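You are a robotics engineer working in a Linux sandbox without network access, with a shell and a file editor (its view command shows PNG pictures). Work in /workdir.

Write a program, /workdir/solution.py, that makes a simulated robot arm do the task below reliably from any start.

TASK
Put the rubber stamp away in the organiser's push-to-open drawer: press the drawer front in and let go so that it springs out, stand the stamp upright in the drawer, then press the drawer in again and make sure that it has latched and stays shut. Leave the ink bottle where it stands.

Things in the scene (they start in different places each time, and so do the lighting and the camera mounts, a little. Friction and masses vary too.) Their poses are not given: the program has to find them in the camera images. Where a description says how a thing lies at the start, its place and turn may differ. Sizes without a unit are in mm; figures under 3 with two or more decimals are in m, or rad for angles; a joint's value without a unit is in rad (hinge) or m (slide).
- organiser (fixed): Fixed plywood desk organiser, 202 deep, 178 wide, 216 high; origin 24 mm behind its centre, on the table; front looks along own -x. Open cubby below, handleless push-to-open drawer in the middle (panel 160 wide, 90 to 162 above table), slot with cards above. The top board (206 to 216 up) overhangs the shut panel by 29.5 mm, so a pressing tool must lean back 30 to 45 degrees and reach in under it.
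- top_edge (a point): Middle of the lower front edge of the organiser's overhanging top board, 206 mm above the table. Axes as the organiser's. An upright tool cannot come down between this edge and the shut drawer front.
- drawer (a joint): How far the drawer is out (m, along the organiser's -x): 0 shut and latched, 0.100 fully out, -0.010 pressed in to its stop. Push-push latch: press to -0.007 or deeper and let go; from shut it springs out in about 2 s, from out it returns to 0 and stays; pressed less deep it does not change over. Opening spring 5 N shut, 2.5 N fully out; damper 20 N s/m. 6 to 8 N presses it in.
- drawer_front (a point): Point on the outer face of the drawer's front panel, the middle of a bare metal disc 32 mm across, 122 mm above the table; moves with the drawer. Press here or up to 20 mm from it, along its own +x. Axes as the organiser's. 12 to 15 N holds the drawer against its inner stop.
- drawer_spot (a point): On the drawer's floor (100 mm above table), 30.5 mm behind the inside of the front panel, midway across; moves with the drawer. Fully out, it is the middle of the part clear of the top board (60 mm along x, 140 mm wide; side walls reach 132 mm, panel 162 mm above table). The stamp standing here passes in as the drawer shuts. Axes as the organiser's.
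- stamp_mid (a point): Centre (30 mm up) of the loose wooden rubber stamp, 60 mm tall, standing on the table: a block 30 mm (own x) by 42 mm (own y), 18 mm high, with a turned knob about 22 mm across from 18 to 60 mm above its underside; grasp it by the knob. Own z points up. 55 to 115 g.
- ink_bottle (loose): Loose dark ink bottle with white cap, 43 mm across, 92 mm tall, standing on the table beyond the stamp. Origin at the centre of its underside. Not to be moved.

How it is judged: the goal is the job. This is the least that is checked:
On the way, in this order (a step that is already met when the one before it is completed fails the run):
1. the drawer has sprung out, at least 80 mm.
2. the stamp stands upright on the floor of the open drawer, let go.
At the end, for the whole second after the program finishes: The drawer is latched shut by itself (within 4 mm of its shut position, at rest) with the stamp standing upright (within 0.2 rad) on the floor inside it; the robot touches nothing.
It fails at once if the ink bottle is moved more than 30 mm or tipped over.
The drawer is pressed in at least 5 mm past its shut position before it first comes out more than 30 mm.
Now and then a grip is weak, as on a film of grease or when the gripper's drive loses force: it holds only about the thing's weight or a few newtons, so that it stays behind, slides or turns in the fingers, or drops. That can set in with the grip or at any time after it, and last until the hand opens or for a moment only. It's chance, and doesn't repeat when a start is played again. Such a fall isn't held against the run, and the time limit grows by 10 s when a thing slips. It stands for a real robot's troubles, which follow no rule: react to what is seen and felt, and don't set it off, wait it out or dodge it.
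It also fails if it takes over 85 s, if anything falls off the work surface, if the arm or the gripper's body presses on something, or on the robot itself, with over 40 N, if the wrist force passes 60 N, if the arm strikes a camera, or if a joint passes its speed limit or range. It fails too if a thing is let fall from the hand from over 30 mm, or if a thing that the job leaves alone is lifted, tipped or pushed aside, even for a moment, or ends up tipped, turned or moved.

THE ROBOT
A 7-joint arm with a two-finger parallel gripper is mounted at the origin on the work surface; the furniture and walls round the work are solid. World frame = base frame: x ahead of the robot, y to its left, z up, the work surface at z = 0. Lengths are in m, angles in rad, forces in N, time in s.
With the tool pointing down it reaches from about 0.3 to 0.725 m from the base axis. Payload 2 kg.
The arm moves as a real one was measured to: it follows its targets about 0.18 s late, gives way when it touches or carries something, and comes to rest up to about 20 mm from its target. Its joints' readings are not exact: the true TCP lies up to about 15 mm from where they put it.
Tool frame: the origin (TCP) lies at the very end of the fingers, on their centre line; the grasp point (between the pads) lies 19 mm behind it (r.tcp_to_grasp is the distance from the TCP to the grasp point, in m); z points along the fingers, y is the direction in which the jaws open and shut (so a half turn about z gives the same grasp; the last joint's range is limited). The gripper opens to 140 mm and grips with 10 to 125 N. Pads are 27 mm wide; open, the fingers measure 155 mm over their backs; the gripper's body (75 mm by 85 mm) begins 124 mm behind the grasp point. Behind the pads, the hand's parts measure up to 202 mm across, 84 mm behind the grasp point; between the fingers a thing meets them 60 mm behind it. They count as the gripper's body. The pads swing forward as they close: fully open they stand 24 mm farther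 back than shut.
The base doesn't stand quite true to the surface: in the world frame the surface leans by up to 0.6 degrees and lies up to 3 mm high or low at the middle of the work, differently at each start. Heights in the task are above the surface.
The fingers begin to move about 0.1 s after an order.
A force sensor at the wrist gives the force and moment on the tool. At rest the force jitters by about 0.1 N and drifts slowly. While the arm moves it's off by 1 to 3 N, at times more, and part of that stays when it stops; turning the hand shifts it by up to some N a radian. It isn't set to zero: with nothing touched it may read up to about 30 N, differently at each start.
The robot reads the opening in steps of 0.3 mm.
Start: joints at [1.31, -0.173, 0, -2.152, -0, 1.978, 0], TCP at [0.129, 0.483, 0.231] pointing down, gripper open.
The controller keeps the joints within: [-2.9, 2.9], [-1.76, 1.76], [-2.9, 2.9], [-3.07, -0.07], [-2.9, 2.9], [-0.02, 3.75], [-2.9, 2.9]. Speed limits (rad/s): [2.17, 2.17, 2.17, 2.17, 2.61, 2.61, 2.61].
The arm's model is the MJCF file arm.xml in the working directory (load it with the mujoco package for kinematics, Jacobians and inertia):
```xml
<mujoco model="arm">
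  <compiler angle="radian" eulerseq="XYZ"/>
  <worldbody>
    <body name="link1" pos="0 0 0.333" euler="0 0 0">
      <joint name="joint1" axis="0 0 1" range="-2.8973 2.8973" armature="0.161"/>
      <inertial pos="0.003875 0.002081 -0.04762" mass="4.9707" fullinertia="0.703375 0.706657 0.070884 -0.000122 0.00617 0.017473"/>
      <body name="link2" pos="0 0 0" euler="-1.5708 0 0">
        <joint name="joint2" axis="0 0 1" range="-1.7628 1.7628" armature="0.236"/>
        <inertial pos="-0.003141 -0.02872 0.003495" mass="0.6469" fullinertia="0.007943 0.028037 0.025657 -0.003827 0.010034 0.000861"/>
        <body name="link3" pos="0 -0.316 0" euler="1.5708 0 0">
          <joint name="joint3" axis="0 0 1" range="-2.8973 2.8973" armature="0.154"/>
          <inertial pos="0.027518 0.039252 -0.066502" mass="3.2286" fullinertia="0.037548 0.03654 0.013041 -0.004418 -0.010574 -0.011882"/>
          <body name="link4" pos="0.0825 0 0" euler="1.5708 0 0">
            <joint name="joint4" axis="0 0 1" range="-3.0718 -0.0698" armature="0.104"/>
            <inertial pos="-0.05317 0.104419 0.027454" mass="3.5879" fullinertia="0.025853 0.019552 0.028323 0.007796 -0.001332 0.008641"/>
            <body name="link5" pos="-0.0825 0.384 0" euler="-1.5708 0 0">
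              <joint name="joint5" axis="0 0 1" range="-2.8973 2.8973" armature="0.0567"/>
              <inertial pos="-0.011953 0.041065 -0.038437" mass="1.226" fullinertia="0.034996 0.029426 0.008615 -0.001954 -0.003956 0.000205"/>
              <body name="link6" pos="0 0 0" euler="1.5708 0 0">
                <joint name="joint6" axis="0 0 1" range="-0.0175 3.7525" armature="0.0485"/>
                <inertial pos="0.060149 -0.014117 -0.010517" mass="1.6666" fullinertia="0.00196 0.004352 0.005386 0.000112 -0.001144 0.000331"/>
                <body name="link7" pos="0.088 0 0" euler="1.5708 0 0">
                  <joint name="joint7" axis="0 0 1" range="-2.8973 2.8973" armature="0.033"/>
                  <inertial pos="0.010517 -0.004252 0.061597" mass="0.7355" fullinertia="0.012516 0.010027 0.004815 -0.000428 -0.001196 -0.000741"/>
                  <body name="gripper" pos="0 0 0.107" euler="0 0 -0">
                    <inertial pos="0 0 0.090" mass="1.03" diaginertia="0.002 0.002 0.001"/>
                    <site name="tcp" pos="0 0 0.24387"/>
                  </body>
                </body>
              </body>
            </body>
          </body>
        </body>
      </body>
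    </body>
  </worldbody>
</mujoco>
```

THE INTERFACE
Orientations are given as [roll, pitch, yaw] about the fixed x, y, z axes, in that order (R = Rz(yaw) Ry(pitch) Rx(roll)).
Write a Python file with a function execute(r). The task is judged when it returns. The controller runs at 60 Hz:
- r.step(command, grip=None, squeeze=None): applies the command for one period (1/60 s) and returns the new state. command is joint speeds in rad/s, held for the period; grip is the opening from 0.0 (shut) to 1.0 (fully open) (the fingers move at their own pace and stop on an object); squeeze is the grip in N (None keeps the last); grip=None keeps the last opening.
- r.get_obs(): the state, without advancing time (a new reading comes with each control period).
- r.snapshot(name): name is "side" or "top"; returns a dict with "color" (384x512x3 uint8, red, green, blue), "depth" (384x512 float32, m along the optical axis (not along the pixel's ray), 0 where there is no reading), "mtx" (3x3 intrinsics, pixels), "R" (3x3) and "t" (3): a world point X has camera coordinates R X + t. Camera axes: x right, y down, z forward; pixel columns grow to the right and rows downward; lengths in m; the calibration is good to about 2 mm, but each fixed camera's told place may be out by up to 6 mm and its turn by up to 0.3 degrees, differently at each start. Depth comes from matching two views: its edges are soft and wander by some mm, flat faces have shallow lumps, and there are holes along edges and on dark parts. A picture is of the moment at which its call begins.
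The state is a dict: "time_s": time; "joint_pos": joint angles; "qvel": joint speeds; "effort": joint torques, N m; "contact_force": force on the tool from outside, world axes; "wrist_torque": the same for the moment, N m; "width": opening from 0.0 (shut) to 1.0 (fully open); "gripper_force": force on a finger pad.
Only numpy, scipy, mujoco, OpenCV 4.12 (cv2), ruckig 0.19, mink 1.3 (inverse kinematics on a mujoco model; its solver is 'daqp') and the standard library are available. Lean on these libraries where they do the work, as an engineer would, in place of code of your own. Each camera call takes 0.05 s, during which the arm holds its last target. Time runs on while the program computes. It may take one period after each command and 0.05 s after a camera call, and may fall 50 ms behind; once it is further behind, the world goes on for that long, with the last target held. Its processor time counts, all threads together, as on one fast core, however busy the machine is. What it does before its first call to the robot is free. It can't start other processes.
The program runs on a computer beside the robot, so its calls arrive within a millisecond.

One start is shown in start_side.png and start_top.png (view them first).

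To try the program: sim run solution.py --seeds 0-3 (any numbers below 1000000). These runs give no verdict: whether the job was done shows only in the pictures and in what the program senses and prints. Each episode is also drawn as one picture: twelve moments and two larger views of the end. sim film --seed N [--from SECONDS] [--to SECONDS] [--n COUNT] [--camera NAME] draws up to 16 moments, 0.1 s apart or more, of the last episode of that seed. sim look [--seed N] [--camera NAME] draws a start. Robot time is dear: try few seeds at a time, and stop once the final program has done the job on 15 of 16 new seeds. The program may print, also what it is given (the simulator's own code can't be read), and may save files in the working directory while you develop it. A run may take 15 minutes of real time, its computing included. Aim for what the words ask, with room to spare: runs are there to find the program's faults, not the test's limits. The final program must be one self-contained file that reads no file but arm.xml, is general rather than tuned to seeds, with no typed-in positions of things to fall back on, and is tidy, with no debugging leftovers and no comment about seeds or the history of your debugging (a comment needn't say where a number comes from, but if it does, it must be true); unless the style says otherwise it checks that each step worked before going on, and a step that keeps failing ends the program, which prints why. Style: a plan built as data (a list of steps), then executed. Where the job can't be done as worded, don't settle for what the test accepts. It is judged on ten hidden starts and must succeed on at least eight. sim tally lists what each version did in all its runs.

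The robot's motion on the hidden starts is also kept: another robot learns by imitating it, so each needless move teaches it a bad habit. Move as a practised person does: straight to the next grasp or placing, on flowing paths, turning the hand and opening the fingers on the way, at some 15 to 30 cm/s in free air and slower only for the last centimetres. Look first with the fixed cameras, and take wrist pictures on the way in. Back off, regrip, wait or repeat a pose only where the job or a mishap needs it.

```bash
cd /workdir; ls -la; sim --help; nproc
```

View /workdir/start_side.png

View /workdir/start_top.png

```text
total 692
drwxr-xr-x  3 agent agent   4096 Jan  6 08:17 .
drwxr-xr-x 23 root  root    4096 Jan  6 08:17 ..
-rw-r--r--  1 agent agent   2534 Jan  1  1970 arm.xml
drwxr-xr-x  2 agent agent   4096 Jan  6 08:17 pics
-rw-r--r--  1 agent agent 351502 Jan  1  1970 start_side.png
-rw-r--r--  1 agent agent 337945 Jan  1  1970 start_top.png
usage: sim [-h] {run,look,film,tally} ...

positional arguments:
  {run,look,film,tally}

options:
  -h, --help            show this help message and exit
4
```

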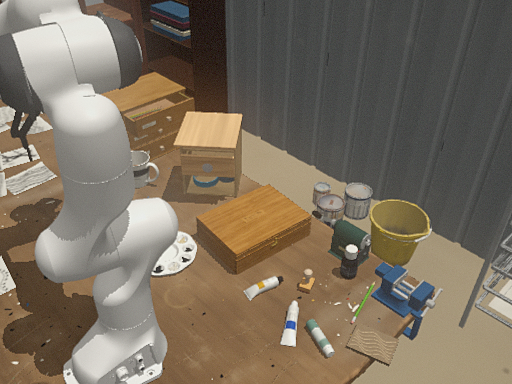

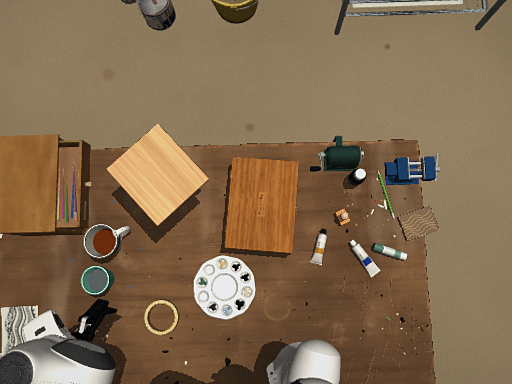

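```bash
cd /workdir; for c in run look film tally; do sim $c --help; done; for s in 0 1 2 3 4 5; do sim look --seed $s; done; ls pics; python -c "import matplotlib; print('mpl')"; python -V
```

```text
usage: sim run [-h] [--seeds SEEDS] [--film] program

positional arguments:
  program

options:
  -h, --help     show this help message and exit
  --seeds SEEDS
  --film
usage: sim look [-h] [--seed SEED] [--camera CAMERA]

options:
  -h, --help       show this help message and exit
  --seed SEED
  --camera CAMERA
usage: sim film [-h] [--seed SEED] [--from START] [--to STOP] [--n N]
                [--camera CAMERA]

options:
  -h, --help       show this help message and exit
  --seed SEED
  --from START
  --to STOP
  --n N
  --camera CAMERA
usage: sim tally [-h] [program]

positional arguments:
  program

options:
  -h, --help  show this help message and exit
picture: /workdir/pics/look_1.png
picture: /workdir/pics/look_2.png
picture: /workdir/pics/look_3.png
picture: /workdir/pics/look_4.png
picture: /workdir/pics/look_5.png
picture: /workdir/pics/look_6.png
look_1.png
look_2.png
look_3.png
look_4.png
look_5.png
look_6.png
Python 3.13.15
Traceback (most recent call last):
  File "<string>", line 1, in <module>
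    import matplotlib; print('mpl')
    ^^^^^^^^^^^^^^^^^
ModuleNotFoundError: No module named 'matplotlib'
```

View /workdir/pics/look_1.png

View /workdir/pics/look_2.png

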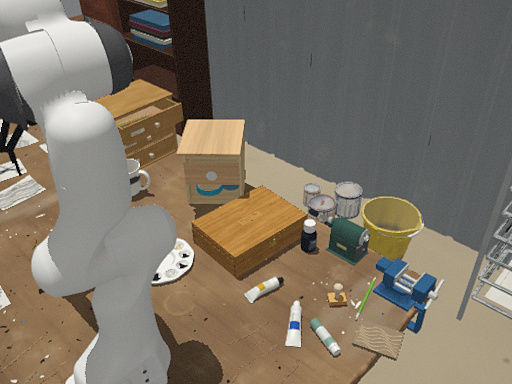

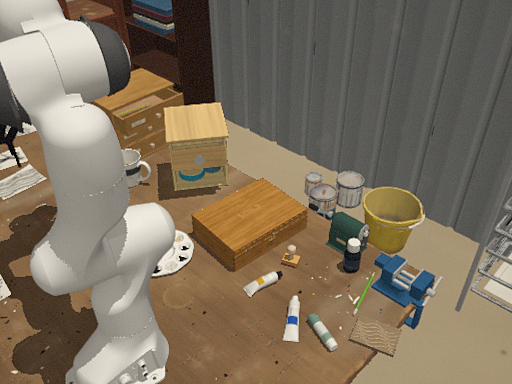

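```bash
cd /workdir; mkdir -p data; cat > grab.py <<'E'
import numpy as np, pickle, time, os
def execute(r):
    o=r.get_obs()
    d={'obs':o,'side':[r.snapshot('side') for _ in range(3)],'top':[r.snapshot('top') for _ in range(3)]}
    print(o, r.tcp_to_grasp, [a for a in dir(r) if not a.startswith('_')])
    n=len(os.listdir('/workdir/data'))
    pickle.dump(d,open(f'/workdir/data/{time.time():.3f}.pkl','wb'))
E
sim run grab.py --seeds 0-11 | cut -c1-900; ls data pics
```

```text
seed 0: ran (1.6 s)
  peaks (forces smoothed over 0.04 s; joint_speed as a share of its limit): {'wrist_N': 0.08, 'joint_speed': 0.0}
  printed:
    {'time_s': 0.0, 'joint_pos': array([ 1.30998615e+00, -1.69940006e-01,  2.71442224e-05, -2.15092530e+00,
           -4.30733318e-08,  1.97844330e+00,  2.65850192e-05]), 'qvel': array([-9.05376156e-04, -2.06816789e-04, -1.01492657e-03, -3.80700573e-04,
            3.08661063e-05,  1.73499369e-03,  3.96758465e-05]), 'effort': array([-8.49349329e-02, -2.62273000e+01, -2.04801834e-01,  2.40216291e+01,
            6.43296883e-01,  2.56343322e+00, -2.04784585e-02]), 'contact_force': array([  3.57040609,   6.81539187, -11.41278739]), 'wrist_torque': array([ 0.18123036, -0.22401817, -0.07821662]), 'gripper_force': 0.0, 'width': 1.000892857142857} 0.0188 ['Unreachable', 'get_obs', 'snapshot', 'step', 'tcp_to_grasp']
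seed 1: ran (1.6 s)
  peaks (forces smoothed over 0.04 s; joint_speed as a share of its limit): {'wrist_N': 0.05, 'joint_speed': 0.0}
  printed:
    {'time_s': 0.0, 'joint_pos': array([ 1.31000322e+00, -1.69910653e-01,  3.34713192e-06, -2.15094120e+00,
            4.64870112e-06,  1.97849296e+00, -7.10143507e-06]), 'qvel': array([-8.99807715e-04,  1.90514502e-05,  5.95367561e-04,  2.37908168e-04,
           -8.09514505e-05,  3.10513577e-04,  4.62395461e-04]), 'effort': array([-2.49535215e-01, -2.59491813e+01, -3.78614222e-01,  2.41232133e+01,
            6.81777012e-01,  2.60173658e+00, -2.05145202e-02]), 'contact_force': array([ 1.0019595 , -6.53077142, -2.94384434]), 'wrist_torque': array([-0.07560705,  0.01526214, -0.06951733]), 'gripper_force': 0.0, 'width': 1.000892857142857} 0.0188 ['Unreachable', 'get_obs', 'snapshot', 'step', 'tcp_to_grasp']
seed 2: ran (1.6 s)
  peaks (forces smoothed over 0.04 s; joint_speed as a share of its limit): {'wrist_N': 0.03, 'joint_speed': 0.0}
  printed:
    {'time_s': 0.0, 'joint_pos': array([ 1.31002613e+00, -1.69927103e-01,  1.41841225e-05, -2.15092727e+00,
           -1.37985166e-05,  1.97850063e+00,  4.30985855e-06]), 'qvel': array([ 0.00044565,  0.00019187,  0.00082695, -0.00076207,  0.00047743,
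            0.00055489,  0.00011305]), 'effort': array([ -0.04447794, -26.27547845,  -0.20599592,  24.0106595 ,
             0.65758359,   2.56215569,  -0.07271884]), 'contact_force': array([-0.26736959, -2.46112075, -9.80305014]), 'wrist_torque': array([ 0.07213835,  0.14237226, -0.0385045 ]), 'gripper_force': 0.0, 'width': 1.000892857142857} 0.0188 ['Unreachable', 'get_obs', 'snapshot', 'step', 'tcp_to_grasp']
seed 3: ran (1.6 s)
  peaks (forces smoothed over 0.04 s; joint_speed as a share of its limit): {'wrist_N': 0.03, 'joint_speed': 0.0}
  printed:
    {'time_s': 0.0, 'joint_pos': array([ 1.31000951e+00, -1.69926043e-01, -2.78883099e-06, -2.15092899e+00,
            2.75998258e-05,  1.97847945e+00,  9.72059184e-06]), 'qvel': array([ 1.24341205e-04,  7.09465108e-05, -1.73539927e-04, -4.94836038e-04,
           -1.49647792e-04, -6.52763400e-04, -2.16960994e-04]), 'effort': array([ 2.33171737e-01, -2.62024263e+01,  8.67500209e-02,  2.39765367e+01,
            6.66357950e-01,  2.59411553e+00, -1.19781011e-02]), 'contact_force': array([3.22707547, 0.01553857, 0.35706286]), 'wrist_torque': array([ 0.00133828, -0.04512828, -0.0257767 ]), 'gripper_force': 0.0, 'width': 1.000892857142857} 0.0188 ['Unreachable', 'get_obs', 'snapshot', 'step', 'tcp_to_grasp']
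seed 4: ran (1.6 s)
  peaks (forces smoothed over 0.04 s; joint_speed as a share of its limit): {'wrist_N': 0.03, 'joint_speed': 0.0}
  printed:
    {'time_s': 0.0, 'joint_pos': array([ 1.31000730e+00, -1.69908552e-01,  9.46010397e-06, -2.15091380e+00,
            8.31383532e-06,  1.97848270e+00, -2.73436578e-05]), 'qvel': array([-3.91236696e-04, -5.05695442e-04, -6.70281343e-04,  3.64083400e-04,
            2.11454001e-04,  6.76197089e-04,  2.40155738e-05]), 'effort': array([ -0.17194963, -26.0170178 ,  -0.36389398,  24.077767  ,
             0.63191526,   2.6511838 ,  -0.08368127]), 'contact_force': array([-8.06380141, -0.70037905, -2.42426897]), 'wrist_torque': array([ 0.01194777,  0.24866766, -0.08850656]), 'gripper_force': 0.0, 'width': 1.000892857142857} 0.0188 ['Unreachable', 'get_obs', 'snapshot', 'step', 'tcp_to_grasp']
seed 5: ran (1.6 s)
  peaks (forces smoothed over 0.04 s; joint_speed as a share of its limit): {'wrist_N': 0.04, 'joint_speed': 0.0}
  printed:
    {'time_s': 0.0, 'joint_pos': array([ 1.31001076e+00, -1.69947218e-01,  4.88780728e-06, -2.15095532e+00,
            1.14212281e-05,  1.97845418e+00, -3.25981028e-05]), 'qvel': array([-0.00055762, -0.00075918,  0.00025935,  0.00086587,  0.00063303,
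           -0.00132916, -0.00076112]), 'effort': array([-6.54291404e-02, -2.63572828e+01, -2.22740596e-01,  2.39380324e+01,
            6.22962942e-01,  2.54759088e+00, -8.57610528e-04]), 'contact_force': array([ 1.54006213, -8.00916038, -1.57309486]), 'wrist_torque': array([-0.46068775, -0.15374914,  0.34056523]), 'gripper_force': 0.0, 'width': 1.000892857142857} 0.0188 ['Unreachable', 'get_obs', 'snapshot', 'step', 'tcp_to_grasp']
seed 6: ran (1.6 s)
  peaks (forces smoothed over 0.04 s; joint_speed as a share of its limit): {'wrist_N': 0.06, 'joint_speed': 0.0}
  printed:
    {'time_s': 0.0, 'joint_pos': array([ 1.30998441e+00, -1.69935096e-01,  4.32381978e-06, -2.15093530e+00,
           -1.95535691e-05,  1.97850280e+00, -3.14810472e-06]), 'qvel': array([-7.71444489e-05, -3.90838131e-04, -7.01695995e-04, -2.01179218e-04,
           -4.34027178e-05,  3.84893344e-04,  4.09518436e-04]), 'effort': array([ -0.18200947, -26.02383271,  -0.38098349,  24.06063489,
             0.59882811,   2.60500867,  -0.0542421 ]), 'contact_force': array([-3.53824768,  9.08447818,  1.00738769]), 'wrist_torque': array([0.23929062, 0.08373403, 0.08592357]), 'gripper_force': 0.0, 'width': 1.000892857142857} 0.0188 ['Unreachable', 'get_obs', 'snapshot', 'step', 'tcp_to_grasp']
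seed 7: ran (1.6 s)
  peaks (forces smoothed over 0.04 s; joint_speed as a share of its limit): {'wrist_N': 0.03, 'joint_speed': 0.0}
  printed:
    {'time_s': 0.0, 'joint_pos': array([ 1.30999088e+00, -1.69929585e-01,  7.35513003e-07, -2.15096196e+00,
            8.36165957e-06,  1.97845883e+00, -3.93824471e-06]), 'qvel': array([-1.07819169e-05, -3.13446934e-05,  3.92380339e-04, -1.54485032e-03,
           -5.69387880e-05,  5.20023190e-04, -4.03696326e-04]), 'effort': array([ 1.22396321e-01, -2.63626253e+01, -1.57366220e-01,  2.40534407e+01,
            6.33023671e-01,  2.50239675e+00, -1.73553475e-02]), 'contact_force': array([ 1.91217207, -6.37737106,  0.70059329]), 'wrist_torque': array([-0.1420291 , -0.03784672,  0.0224138 ]), 'gripper_force': 0.0, 'width': 1.000892857142857} 0.0188 ['Unreachable', 'get_obs', 'snapshot', 'step', 'tcp_to_grasp']
seed 8: ran (1.6 s)
  peaks (forces smoothed over 0.04 s; joint_speed as a share of its limit): {'wrist_N': 0.03, 'joint_speed': 0.0}
  printed:
    {'time_s': 0.0, 'joint_pos': array([ 1.31000407e+00, -1.69922224e-01, -2.59848499e-05, -2.15091624e+00,
            2.02743507e-05,  1.97850865e+00,  1.26693862e-05]), 'qvel': array([-4.21611719e-05, -2.39134542e-04, -1.76343762e-04,  9.46490113e-05,
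           -5.08215145e-06, -3.02179463e-04, -4.35864654e-04]), 'effort': array([ -0.03568797, -26.06621574,  -0.29144386,  24.0114337 ,
             0.66616322,   2.58844994,  -0.06188945]), 'contact_force': array([-0.15152133,  0.29780976,  5.77428359]), 'wrist_torque': array([-0.06453268,  0.08140315, -0.00917121]), 'gripper_force': 0.0, 'width': 1.000892857142857} 0.0188 ['Unreachable', 'get_obs', 'snapshot', 'step', 'tcp_to_grasp']
seed 9: ran (1.6 s)
  peaks (forces smoothed over 0.04 s; joint_speed as a share of its limit): {'wrist_N': 0.04, 'joint_speed': 0.0}
  printed:
    {'time_s': 0.0, 'joint_pos': array([ 1.31002453e+00, -1.69929740e-01,  3.13688735e-05, -2.15089462e+00,
           -1.86786419e-05,  1.97849574e+00,  3.42682024e-06]), 'qvel': array([-3.55669663e-04,  3.58052340e-04,  1.24589349e-04,  2.14565952e-04,
            7.45404201e-05,  4.33476848e-04,  7.96309336e-05]), 'effort': array([ -0.22264757, -25.96417898,  -0.29579531,  24.09151486,
             0.62004085,   2.56094772,  -0.08876473]), 'contact_force': array([-3.54314567, -2.36655997, -5.02262306]), 'wrist_torque': array([ 0.07030708, -0.10322165,  0.00125629]), 'gripper_force': 0.0, 'width': 1.000892857142857} 0.0188 ['Unreachable', 'get_obs', 'snapshot', 'step', 'tcp_to_grasp']
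seed 10: ran (1.6 s)
  peaks (forces smoothed over 0.04 s; joint_speed as a share of its limit): {'wrist_N': 0.05, 'joint_speed': 0.0}
  printed:
    {'time_s': 0.0, 'joint_pos': array([ 1.31000283e+00, -1.69900685e-01,  4.77977367e-06, -2.15091609e+00,
            1.29638273e-05,  1.97846846e+00, -1.48507656e-05]), 'qvel': array([ 0.00040972, -0.00015203,  0.0002162 ,  0.00121052,  0.00039899,
           -0.00063906, -0.00025677]), 'effort': array([ -0.18688148, -26.06879156,  -0.40298292,  23.99349305,
             0.67321621,   2.59491655,  -0.08887208]), 'contact_force': array([ 2.31270983, 11.82846529,  6.89303311]), 'wrist_torque': array([-0.43969645, -0.09598629,  0.31023029]), 'gripper_force': 0.0, 'width': 1.000892857142857} 0.0188 ['Unreachable', 'get_obs', 'snapshot', 'step', 'tcp_to_grasp']
seed 11: ran (1.6 s)
  peaks (forces smoothed over 0.04 s; joint_speed as a share of its limit): {'wrist_N': 0.03, 'joint_speed': 0.0}
  printed:
    {'time_s': 0.0, 'joint_pos': array([ 1.31002360e+00, -1.69916076e-01, -1.94303242e-05, -2.15097084e+00,
            1.34131990e-05,  1.97850699e+00, -2.65319546e-06]), 'qvel': array([-7.81346737e-04, -1.14326209e-03, -2.18295829e-04, -1.44242641e-04,
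           -1.61365889e-04, -9.77791843e-05, -6.75502074e-04]), 'effort': array([  0.15952275, -25.99106586,  -0.1350408 ,  24.09524561,
             0.59992322,   2.52766717,  -0.04197088]), 'contact_force': array([-5.33470759,  3.42156013, -4.09694172]), 'wrist_torque': array([-0.05682948, -0.02566741,  0.05419942]), 'gripper_force': 0.0, 'width': 1.000892857142857} 0.0188 ['Unreachable', 'get_obs', 'snapshot', 'step', 'tcp_to_grasp']
12 run
data:
1799223582.246.pkl
1799223582.430.pkl
1799223582.433.pkl
1799223582.595.pkl
1799223589.478.pkl
1799223589.639.pkl
1799223590.954.pkl
1799223592.032.pkl
1799223597.466.pkl
1799223597.714.pkl
1799223598.197.pkl
1799223599.041.pkl

pics:
look_1.png
look_2.png
look_3.png
look_4.png
look_5.png
look_6.png
```

```bash
cd /workdir; cat > util.py <<'E'
import numpy as np, pickle, glob, cv2
np.set_printoptions(precision=4,suppress=True,linewidth=160)
D=[pickle.load(open(f,'rb')) for f in sorted(glob.glob('/workdir/data/*.pkl'))]
def cloud(s):
    d=s['depth'];K=s['mtx'];v,u=np.mgrid[:384,:512]
    c=np.stack([(u-K[0,2])/K[0,0]*d,(v-K[1,2])/K[1,1]*d,d],-1)
    return (c-s['t'])@s['R'], d>0
def save(n,im): cv2.imwrite('/workdir/pics/'+n+'.png',im[...,::-1])
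def cm(z,a,b): return cv2.applyColorMap(np.uint8(np.clip((z-a)/(b-a),0,1)*255),cv2.COLORMAP_TURBO)[...,::-1].copy()
E
cat > v1.py <<'E'
from util import *
for c in ['side','top']:
    s=D[0][c][0];print(s['mtx'],s['R'],-s['R'].T@s['t'])
    print(np.std(np.stack([x['depth'] for x in D[0][c]]),0)[200:205,300:305])
save('tops',np.vstack([np.hstack([d['top'][0]['color'][90:340,60:470] for d in D[i:i+3]]) for i in range(0,12,3)]))
save('sides',np.vstack([np.hstack([d['side'][0]['color'][80:350,100:450] for d in D[i:i+4]]) for i in range(0,12,4)]))
o=[]
for c in ['side','top']:
    P,m=cloud(D[0][c][0]);im=cm(P[...,2],-0.02,0.23);im[~m]=0
    o.append(cv2.resize(im,None,fx=2,fy=2,interpolation=0))
save('h',np.vstack(o))
E
python v1.py
```

View /workdir/pics/tops.png

View /workdir/pics/sides.png

View /workdir/pics/h.png

```text
[[496.0075   0.     256.2181]
 [  0.     496.0075 199.2349]
 [  0.       0.       1.    ]] [[ 0.6806 -0.7322 -0.0237]
 [-0.4507 -0.393  -0.8015]
 [ 0.5776  0.5563 -0.5975]] [-0.2947 -0.6546  0.9262]
[[0.0091 0.0137 0.012  0.0139 0.0204]
 [0.0108 0.0199 0.0145 0.0162 0.0057]
 [0.0024 0.0139 0.0109 0.0119 0.0084]
 [0.0041 0.0139 0.0182 0.0169 0.0104]
 [0.0092 0.0115 0.0199 0.0124 0.0061]]
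[[496.2613   0.     257.3419]
 [  0.     496.2613 189.6809]
 [  0.       0.       1.    ]] [[ 0.0026 -1.     -0.0036]
 [-0.9922 -0.0022 -0.1245]
 [ 0.1245  0.0039 -0.9922]] [0.3187 0.0992 1.4467]
[[0.0027 0.006  0.0011 0.0013 0.0008]
 [0.0025 0.0032 0.0006 0.6835 0.0004]
 [0.0021 0.0016 0.0024 0.0021 0.0025]
 [0.0019 0.0023 0.003  0.0011 0.002 ]
 [0.0019 0.0029 0.002  0.0028 0.6833]]
```

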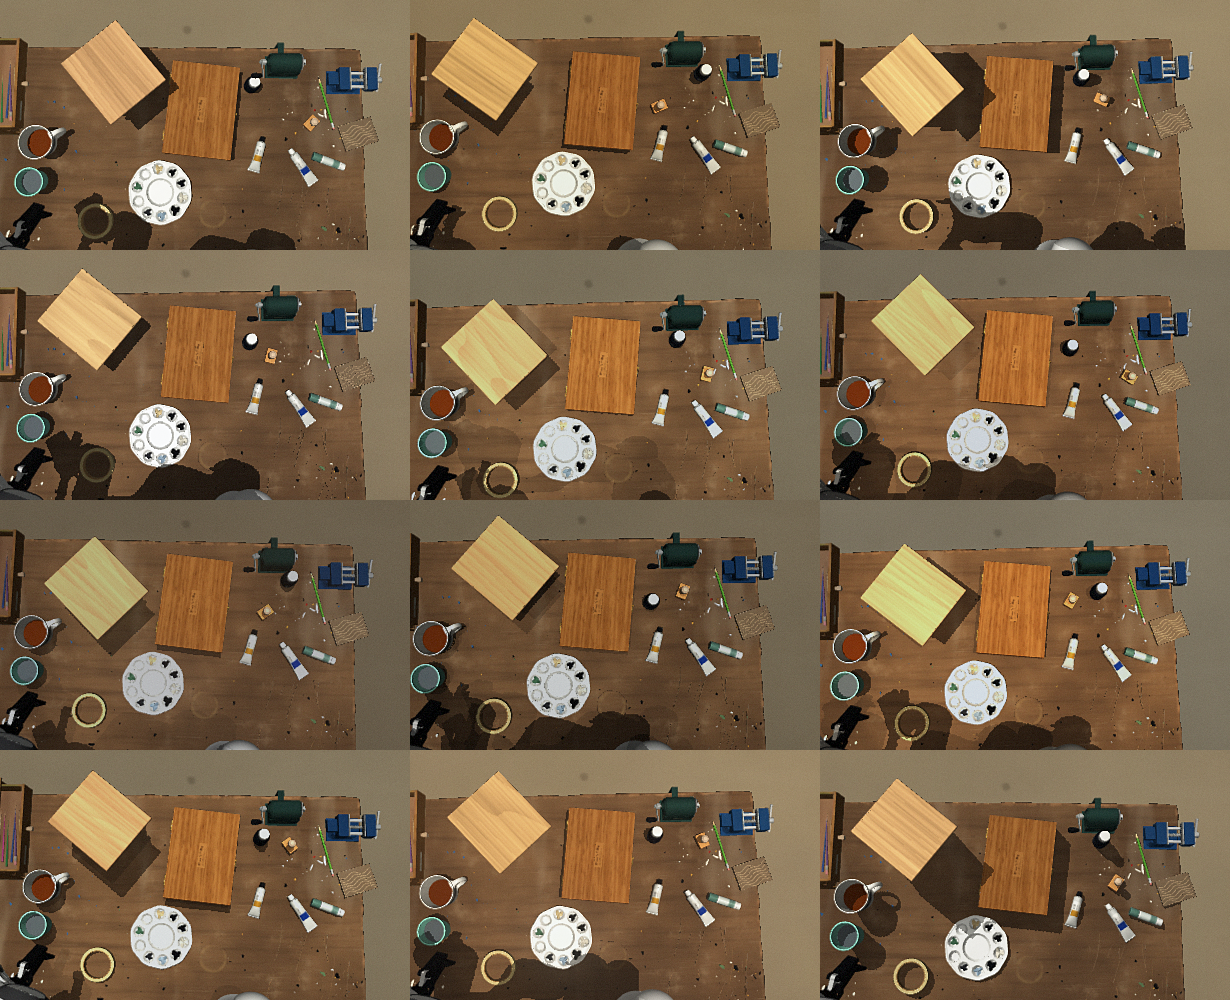

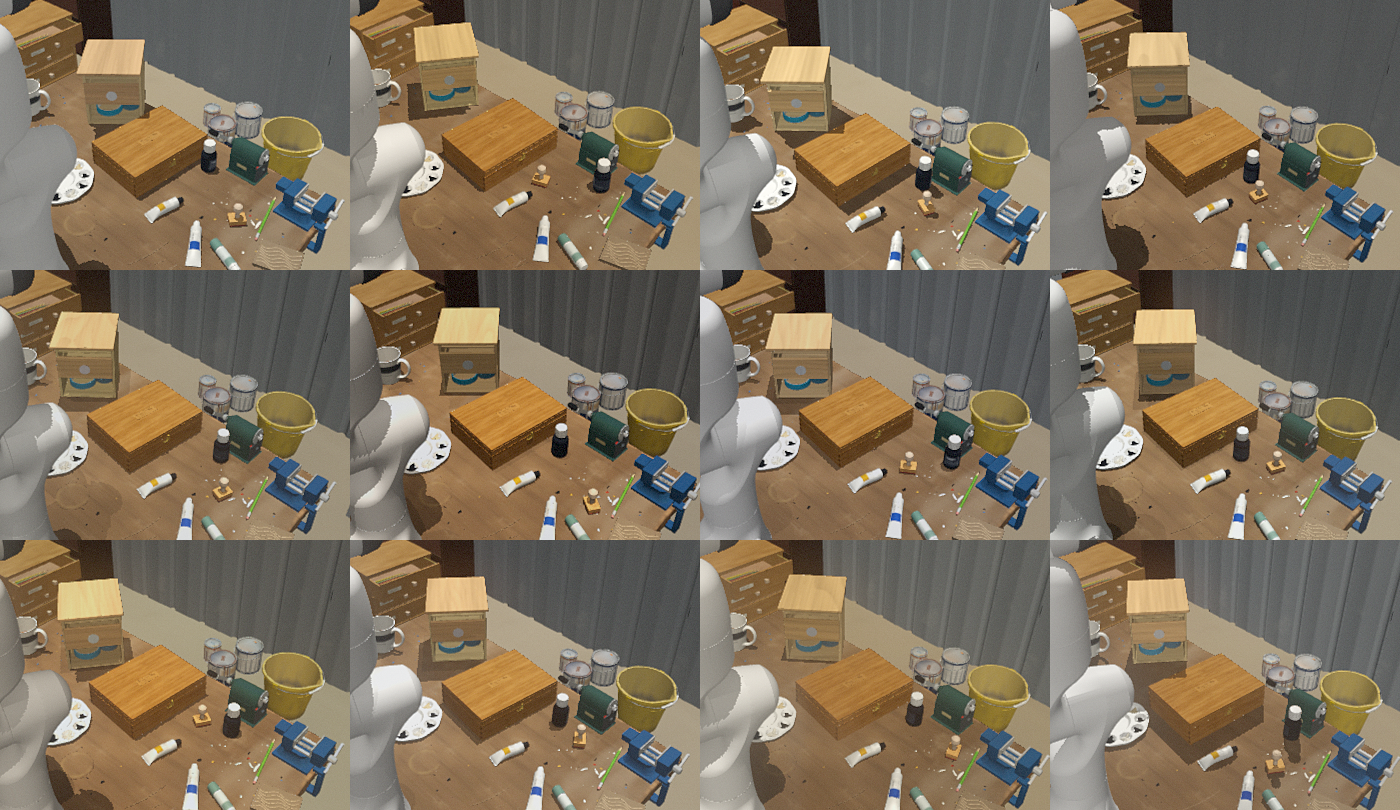

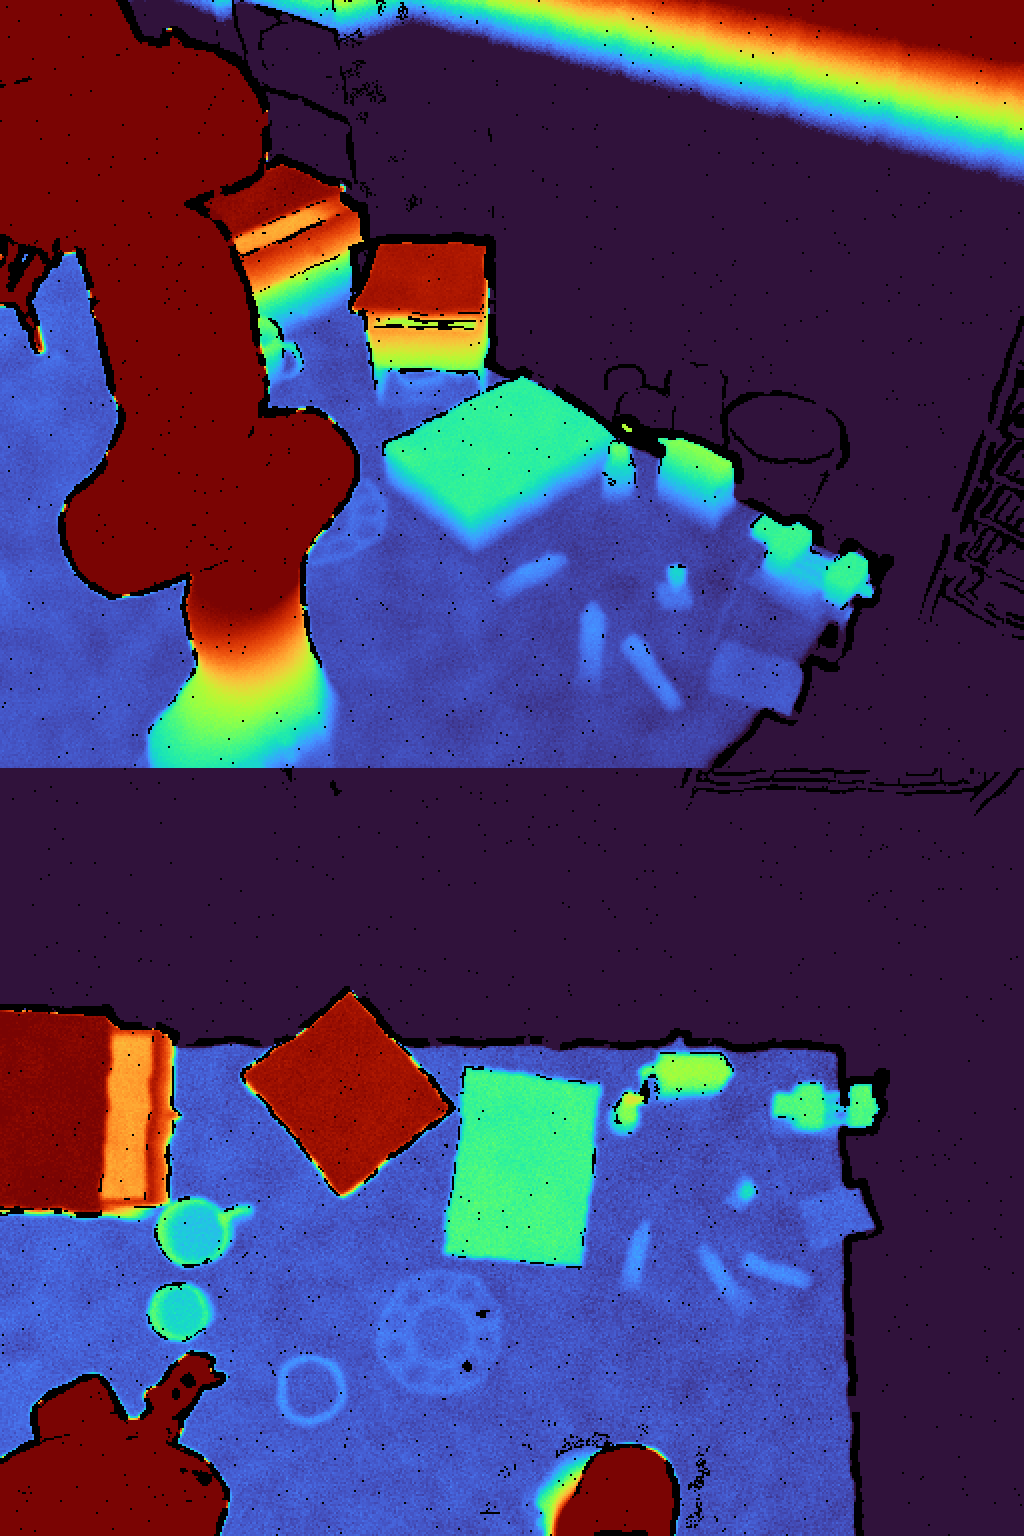

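```bash
cd /workdir; cat > v2.py <<'E'
from util import *
from scipy import ndimage as N
def proj(s,X):
    c=np.asarray(X)@s['R'].T+s['t'];return (c@s['mtx'].T)[...,:2]/c[...,2:]
rows=[]
for d in D:
    P,m=cloud(d['top'][0]);z=P[...,2]
    M=m&(z>0.032)&(P[...,0]>.38)&(P[...,0]<.62)&(P[...,1]<-.08)&(P[...,1]>-.32)
    L,n=N.label(M);best=None
    for i in range(1,n+1):
        k=L==i
        if 15<k.sum()<120 and z[k].max()<.07: best=P[k].mean(0)
    print(best)
    t=[]
    for c in ['top','side']:
        s=d[c][0];u,v=proj(s,best).astype(int)
        t.append(cv2.resize(s['color'][v-18:v+22,u-20:u+20],None,fx=6,fy=6,interpolation=0))
    rows.append(np.hstack(t))
save('st',np.vstack([np.hstack(rows[i:i+3]) for i in range(0,12,3)]))
d=D[2]
save('gr',np.hstack([cv2.resize(d['side'][0]['color'][80:200,0:100],None,fx=6,fy=6,interpolation=0),cv2.resize(d['side'][0]['color'][100:220,150:270],None,fx=6,fy=6,interpolation=0)]))
E
python v2.py
```

View /workdir/pics/st.png

View /workdir/pics/gr.png

```text
[ 0.4339 -0.2219  0.048 ]
None
Traceback (most recent call last):
  File "/workdir/v2.py", line 16, in <module>
    s=d[c][0];u,v=proj(s,best).astype(int)
                  ~~~~^^^^^^^^
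  File "/workdir/v2.py", line 4, in proj
    c=np.asarray(X)@s['R'].T+s['t'];return (c@s['mtx'].T)[...,:2]/c[...,2:]
      ~~~~~~~~~~~~~^~~~~~~~~
ValueError: matmul: Input operand 0 does not have enough dimensions (has 0, gufunc core with signature (n?,k),(k,m?)->(n?,m?) requires 1)
```

```text
The path /workdir/pics/st.png does not exist. Please provide a valid path.
```

```text
The path /workdir/pics/gr.png does not exist. Please provide a valid path.
```

```bash
cd /workdir; cat >> util.py <<'E'
def proj(s,X):
    c=np.asarray(X)@s['R'].T+s['t'];return (c@s['mtx'].T)[...,:2]/c[...,2:]
def up(im,f): return cv2.resize(im,None,fx=f,fy=f,interpolation=0)
E
cat > v2.py <<'E'
from util import *
from scipy import ndimage as N
rows=[]
for d in D:
    P,m=cloud(d['side'][0]);z=P[...,2]
    reg=(P[...,0]>.38)&(P[...,0]<.62)&(P[...,1]<-.06)&(P[...,1]>-.32)&m
    z=z-np.median(z[reg])
    M=reg&(z>0.036)
    L,n=N.label(M);best=None
    for i in range(1,n+1):
        k=L==i
        if 15<k.sum()<150 and z[k].max()<.075: best=P[k].mean(0)
    print(best)
    t=[]
    for c in ['top','side']:
        s=d[c][0];u,v=proj(s,best).astype(int)
        t.append(cv2.resize(s['color'][v-18:v+22,u-20:u+20],None,fx=6,fy=6,interpolation=0))
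    rows.append(np.hstack(t))
save('st',np.vstack([np.hstack(rows[i:i+3]) for i in range(0,12,3)]))
d=D[2]
save('gr',np.hstack([cv2.resize(d['side'][0]['color'][80:200,0:100],None,fx=6,fy=6,interpolation=0),cv2.resize(d['side'][0]['color'][100:220,150:270],None,fx=6,fy=6,interpolation=0)]))
E
python v2.py
```

View /workdir/pics/st.png

View /workdir/pics/gr.png

```text
[ 0.426  -0.2222  0.0471]
[ 0.4475 -0.0764  0.0459]
[ 0.4761 -0.1498  0.0492]
[ 0.4573 -0.121   0.0461]
[ 0.4261 -0.206   0.0489]
[ 0.4002 -0.2398  0.0506]
[ 0.4465 -0.1138  0.0552]
[ 0.4881 -0.15    0.0488]
[ 0.4893 -0.0823  0.044 ]
[ 0.4964 -0.1561  0.0447]
[ 0.496  -0.2087  0.0528]
[ 0.4162 -0.1862  0.0538]
```

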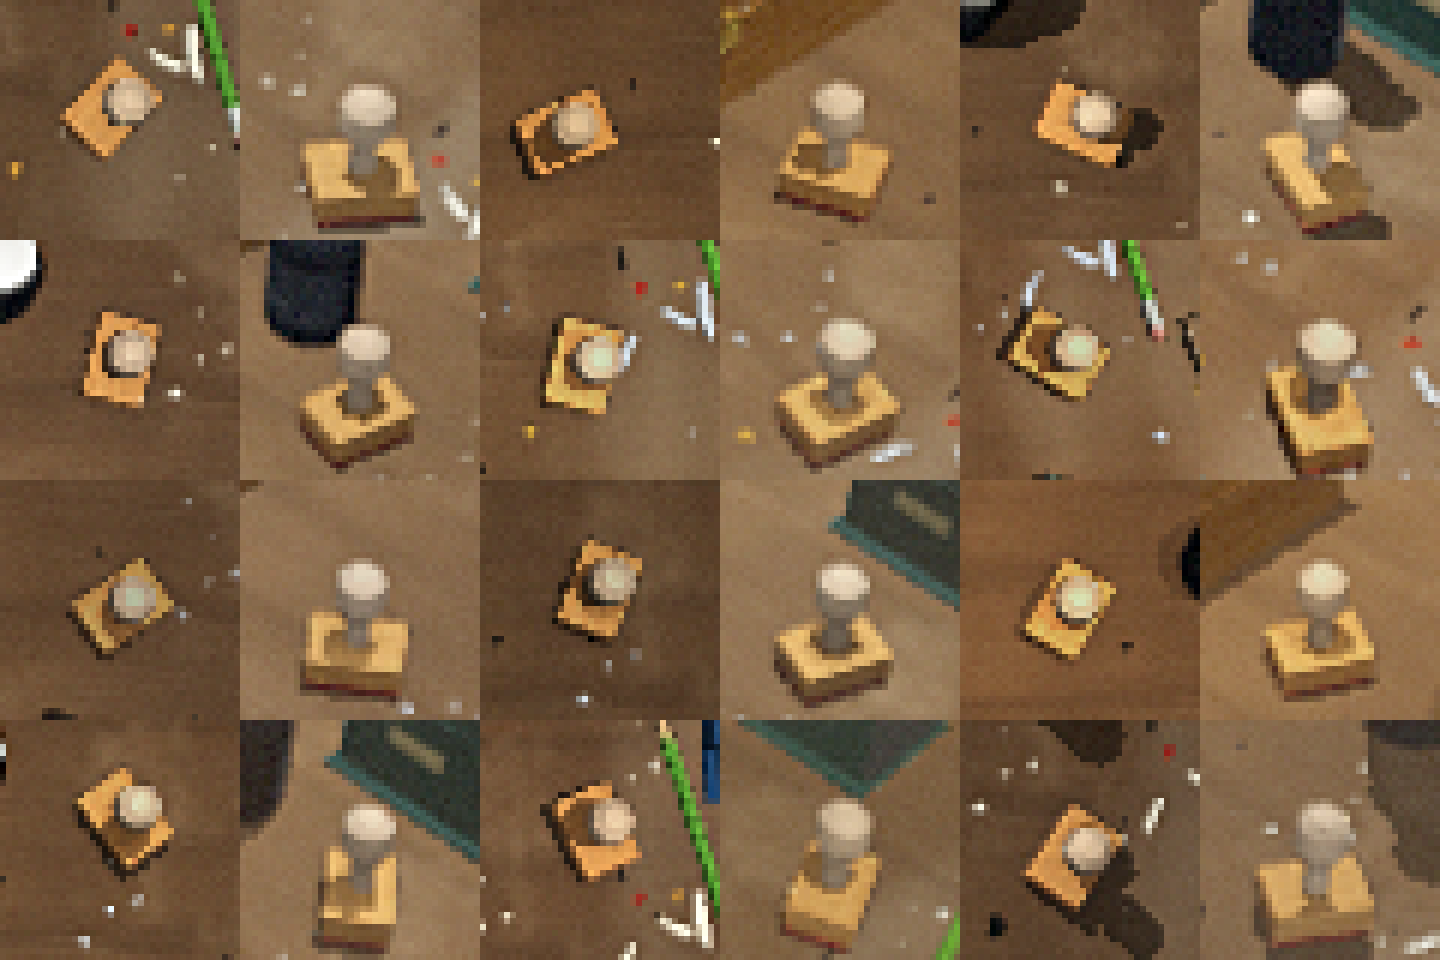

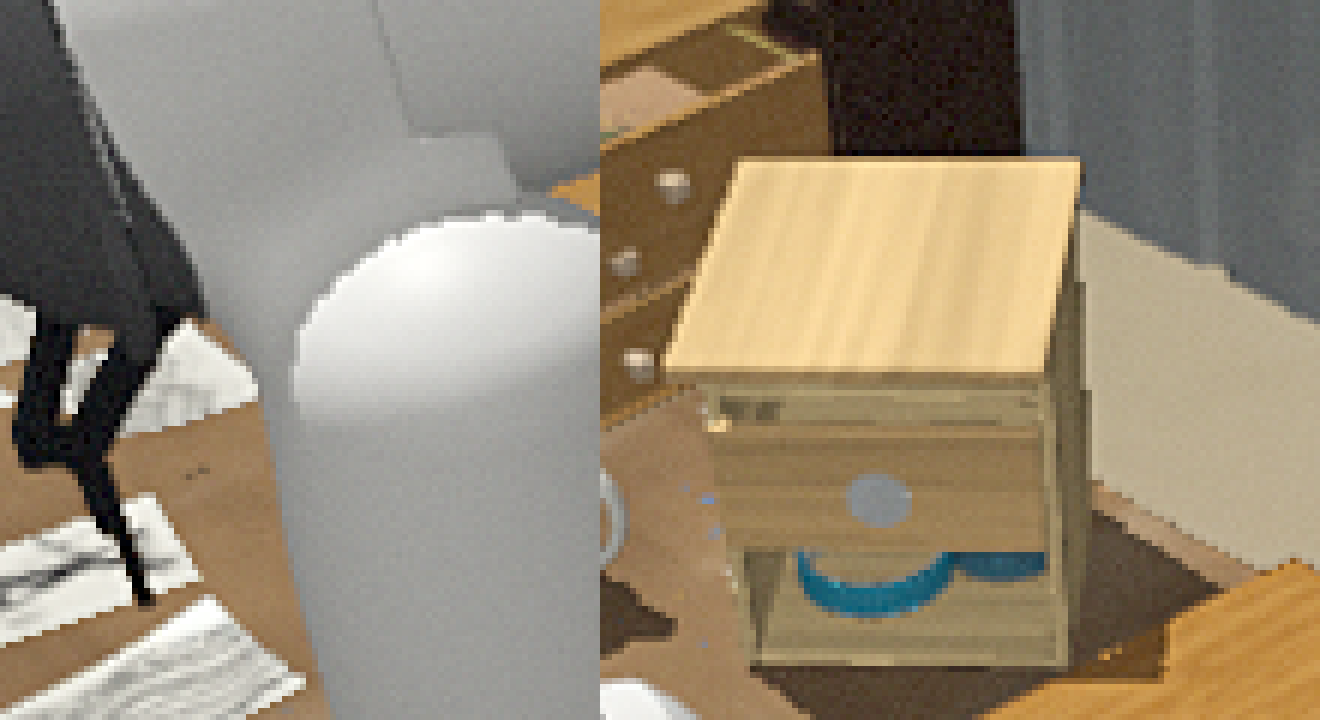

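```bash
cd /workdir; mkdir -p log; cat > kin.py <<'E'
import numpy as np, mujoco
from scipy.spatial.transform import Rotation as Rot
M=mujoco.MjModel.from_xml_path('/workdir/arm.xml');Dd=mujoco.MjData(M)
Q0=np.array([1.31,-0.173,0,-2.152,0,1.978,0])
def fk(q):
    Dd.qpos[:]=q;mujoco.mj_kinematics(M,Dd);return Dd.site_xpos[0].copy(),Dd.site_xmat[0].reshape(3,3).copy()
def jac(q):
    fk(q);mujoco.mj_comPos(M,Dd);J=np.zeros((6,7));mujoco.mj_jacSite(M,Dd,J[:3],J[3:],0);return J
def ik(p,R,q):
    q=q.copy()
    for i in range(300):
        a,B=fk(q);e=np.r_[p-a,Rot.from_matrix(R@B.T).as_rotvec()];J=jac(q)
        dq=J.T@np.linalg.solve(J@J.T+1e-3*np.eye(6),e);q+=dq*min(1,.1/max(abs(dq).max(),1e-9))
        q=np.clip(q,M.jnt_range[:,0]+.1,M.jnt_range[:,1]-.1)
    return q,np.abs(e).max()
def tool(az,lean):
    return Rot.from_euler('z',az).as_matrix()@Rot.from_euler('y',-lean).as_matrix()@np.diag([1.,-1,-1])
if __name__=='__main__':
    np.set_printoptions(precision=3,suppress=True)
    print(fk(Q0))
    print(ik(np.array([.45,.1,.92]),tool(0.2,np.pi/2),np.array([.2,-.6,0,-1.6,0,2.5,0])))
    for az in (.6,.8,1.): print(ik(np.array([.5,.3,.13]),tool(az,.65),Q0), ik(np.array([.44,.25,.13]),tool(az,.25),Q0))
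    for az in (-1.5,-.7,0,.7,1.5): print(ik(np.array([.45,-.15,.03]),tool(az,.25),np.array([-.3,.3,0,-2.2,0,2.5,0])))
E
python kin.py
```

```text
(array([0.129, 0.483, 0.231]), array([[ 0.258,  0.966, -0.   ],
       [ 0.966, -0.258, -0.001],
       [-0.001, -0.   , -1.   ]]))
(array([ 0.191, -0.915,  0.017, -2.037, -0.004,  2.693,  0.017]), np.float64(3.3306690738754696e-16))
(array([ 0.957, -0.119, -0.505, -2.753, -0.271,  3.298,  0.118]), np.float64(4.996003610813204e-16)) (array([ 0.899, -0.266, -0.405, -2.594, -0.149,  2.594,  0.012]), np.float64(3.4653100554884016e-16))
(array([ 1.619, -0.274, -1.153, -2.733,  0.134,  3.233, -0.537]), np.float64(2.2323148924228787e-16)) (array([ 0.955, -0.267, -0.485, -2.583, -0.081,  2.582, -0.266]), np.float64(3.516195114081535e-16))
(array([ 1.711, -0.377, -1.282, -2.667,  0.32 ,  3.094, -0.967]), np.float64(2.5023644179300585e-16)) (array([ 1.011, -0.26 , -0.562, -2.559, -0.014,  2.552, -0.539]), np.float64(4.163336342344337e-16))
(array([-0.051,  0.011, -0.166, -2.55 , -0.462,  2.585,  1.675]), np.float64(3.524989045607136e-16))
(array([-0.249, -0.071, -0.068, -2.724, -0.368,  2.868,  0.726]), np.float64(1.942890293094024e-16))
(array([-0.36 , -0.074,  0.037, -2.733,  0.324,  2.884, -0.627]), np.float64(1.942890293094024e-16))
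(array([-0.535, -0.011,  0.125, -2.59 ,  0.485,  2.642, -1.53 ]), np.float64(1.942890293094024e-16))
(array([-0.671,  0.119,  0.221, -2.372,  0.298,  2.372, -2.177]), np.float64(4.718447854656915e-16))
```

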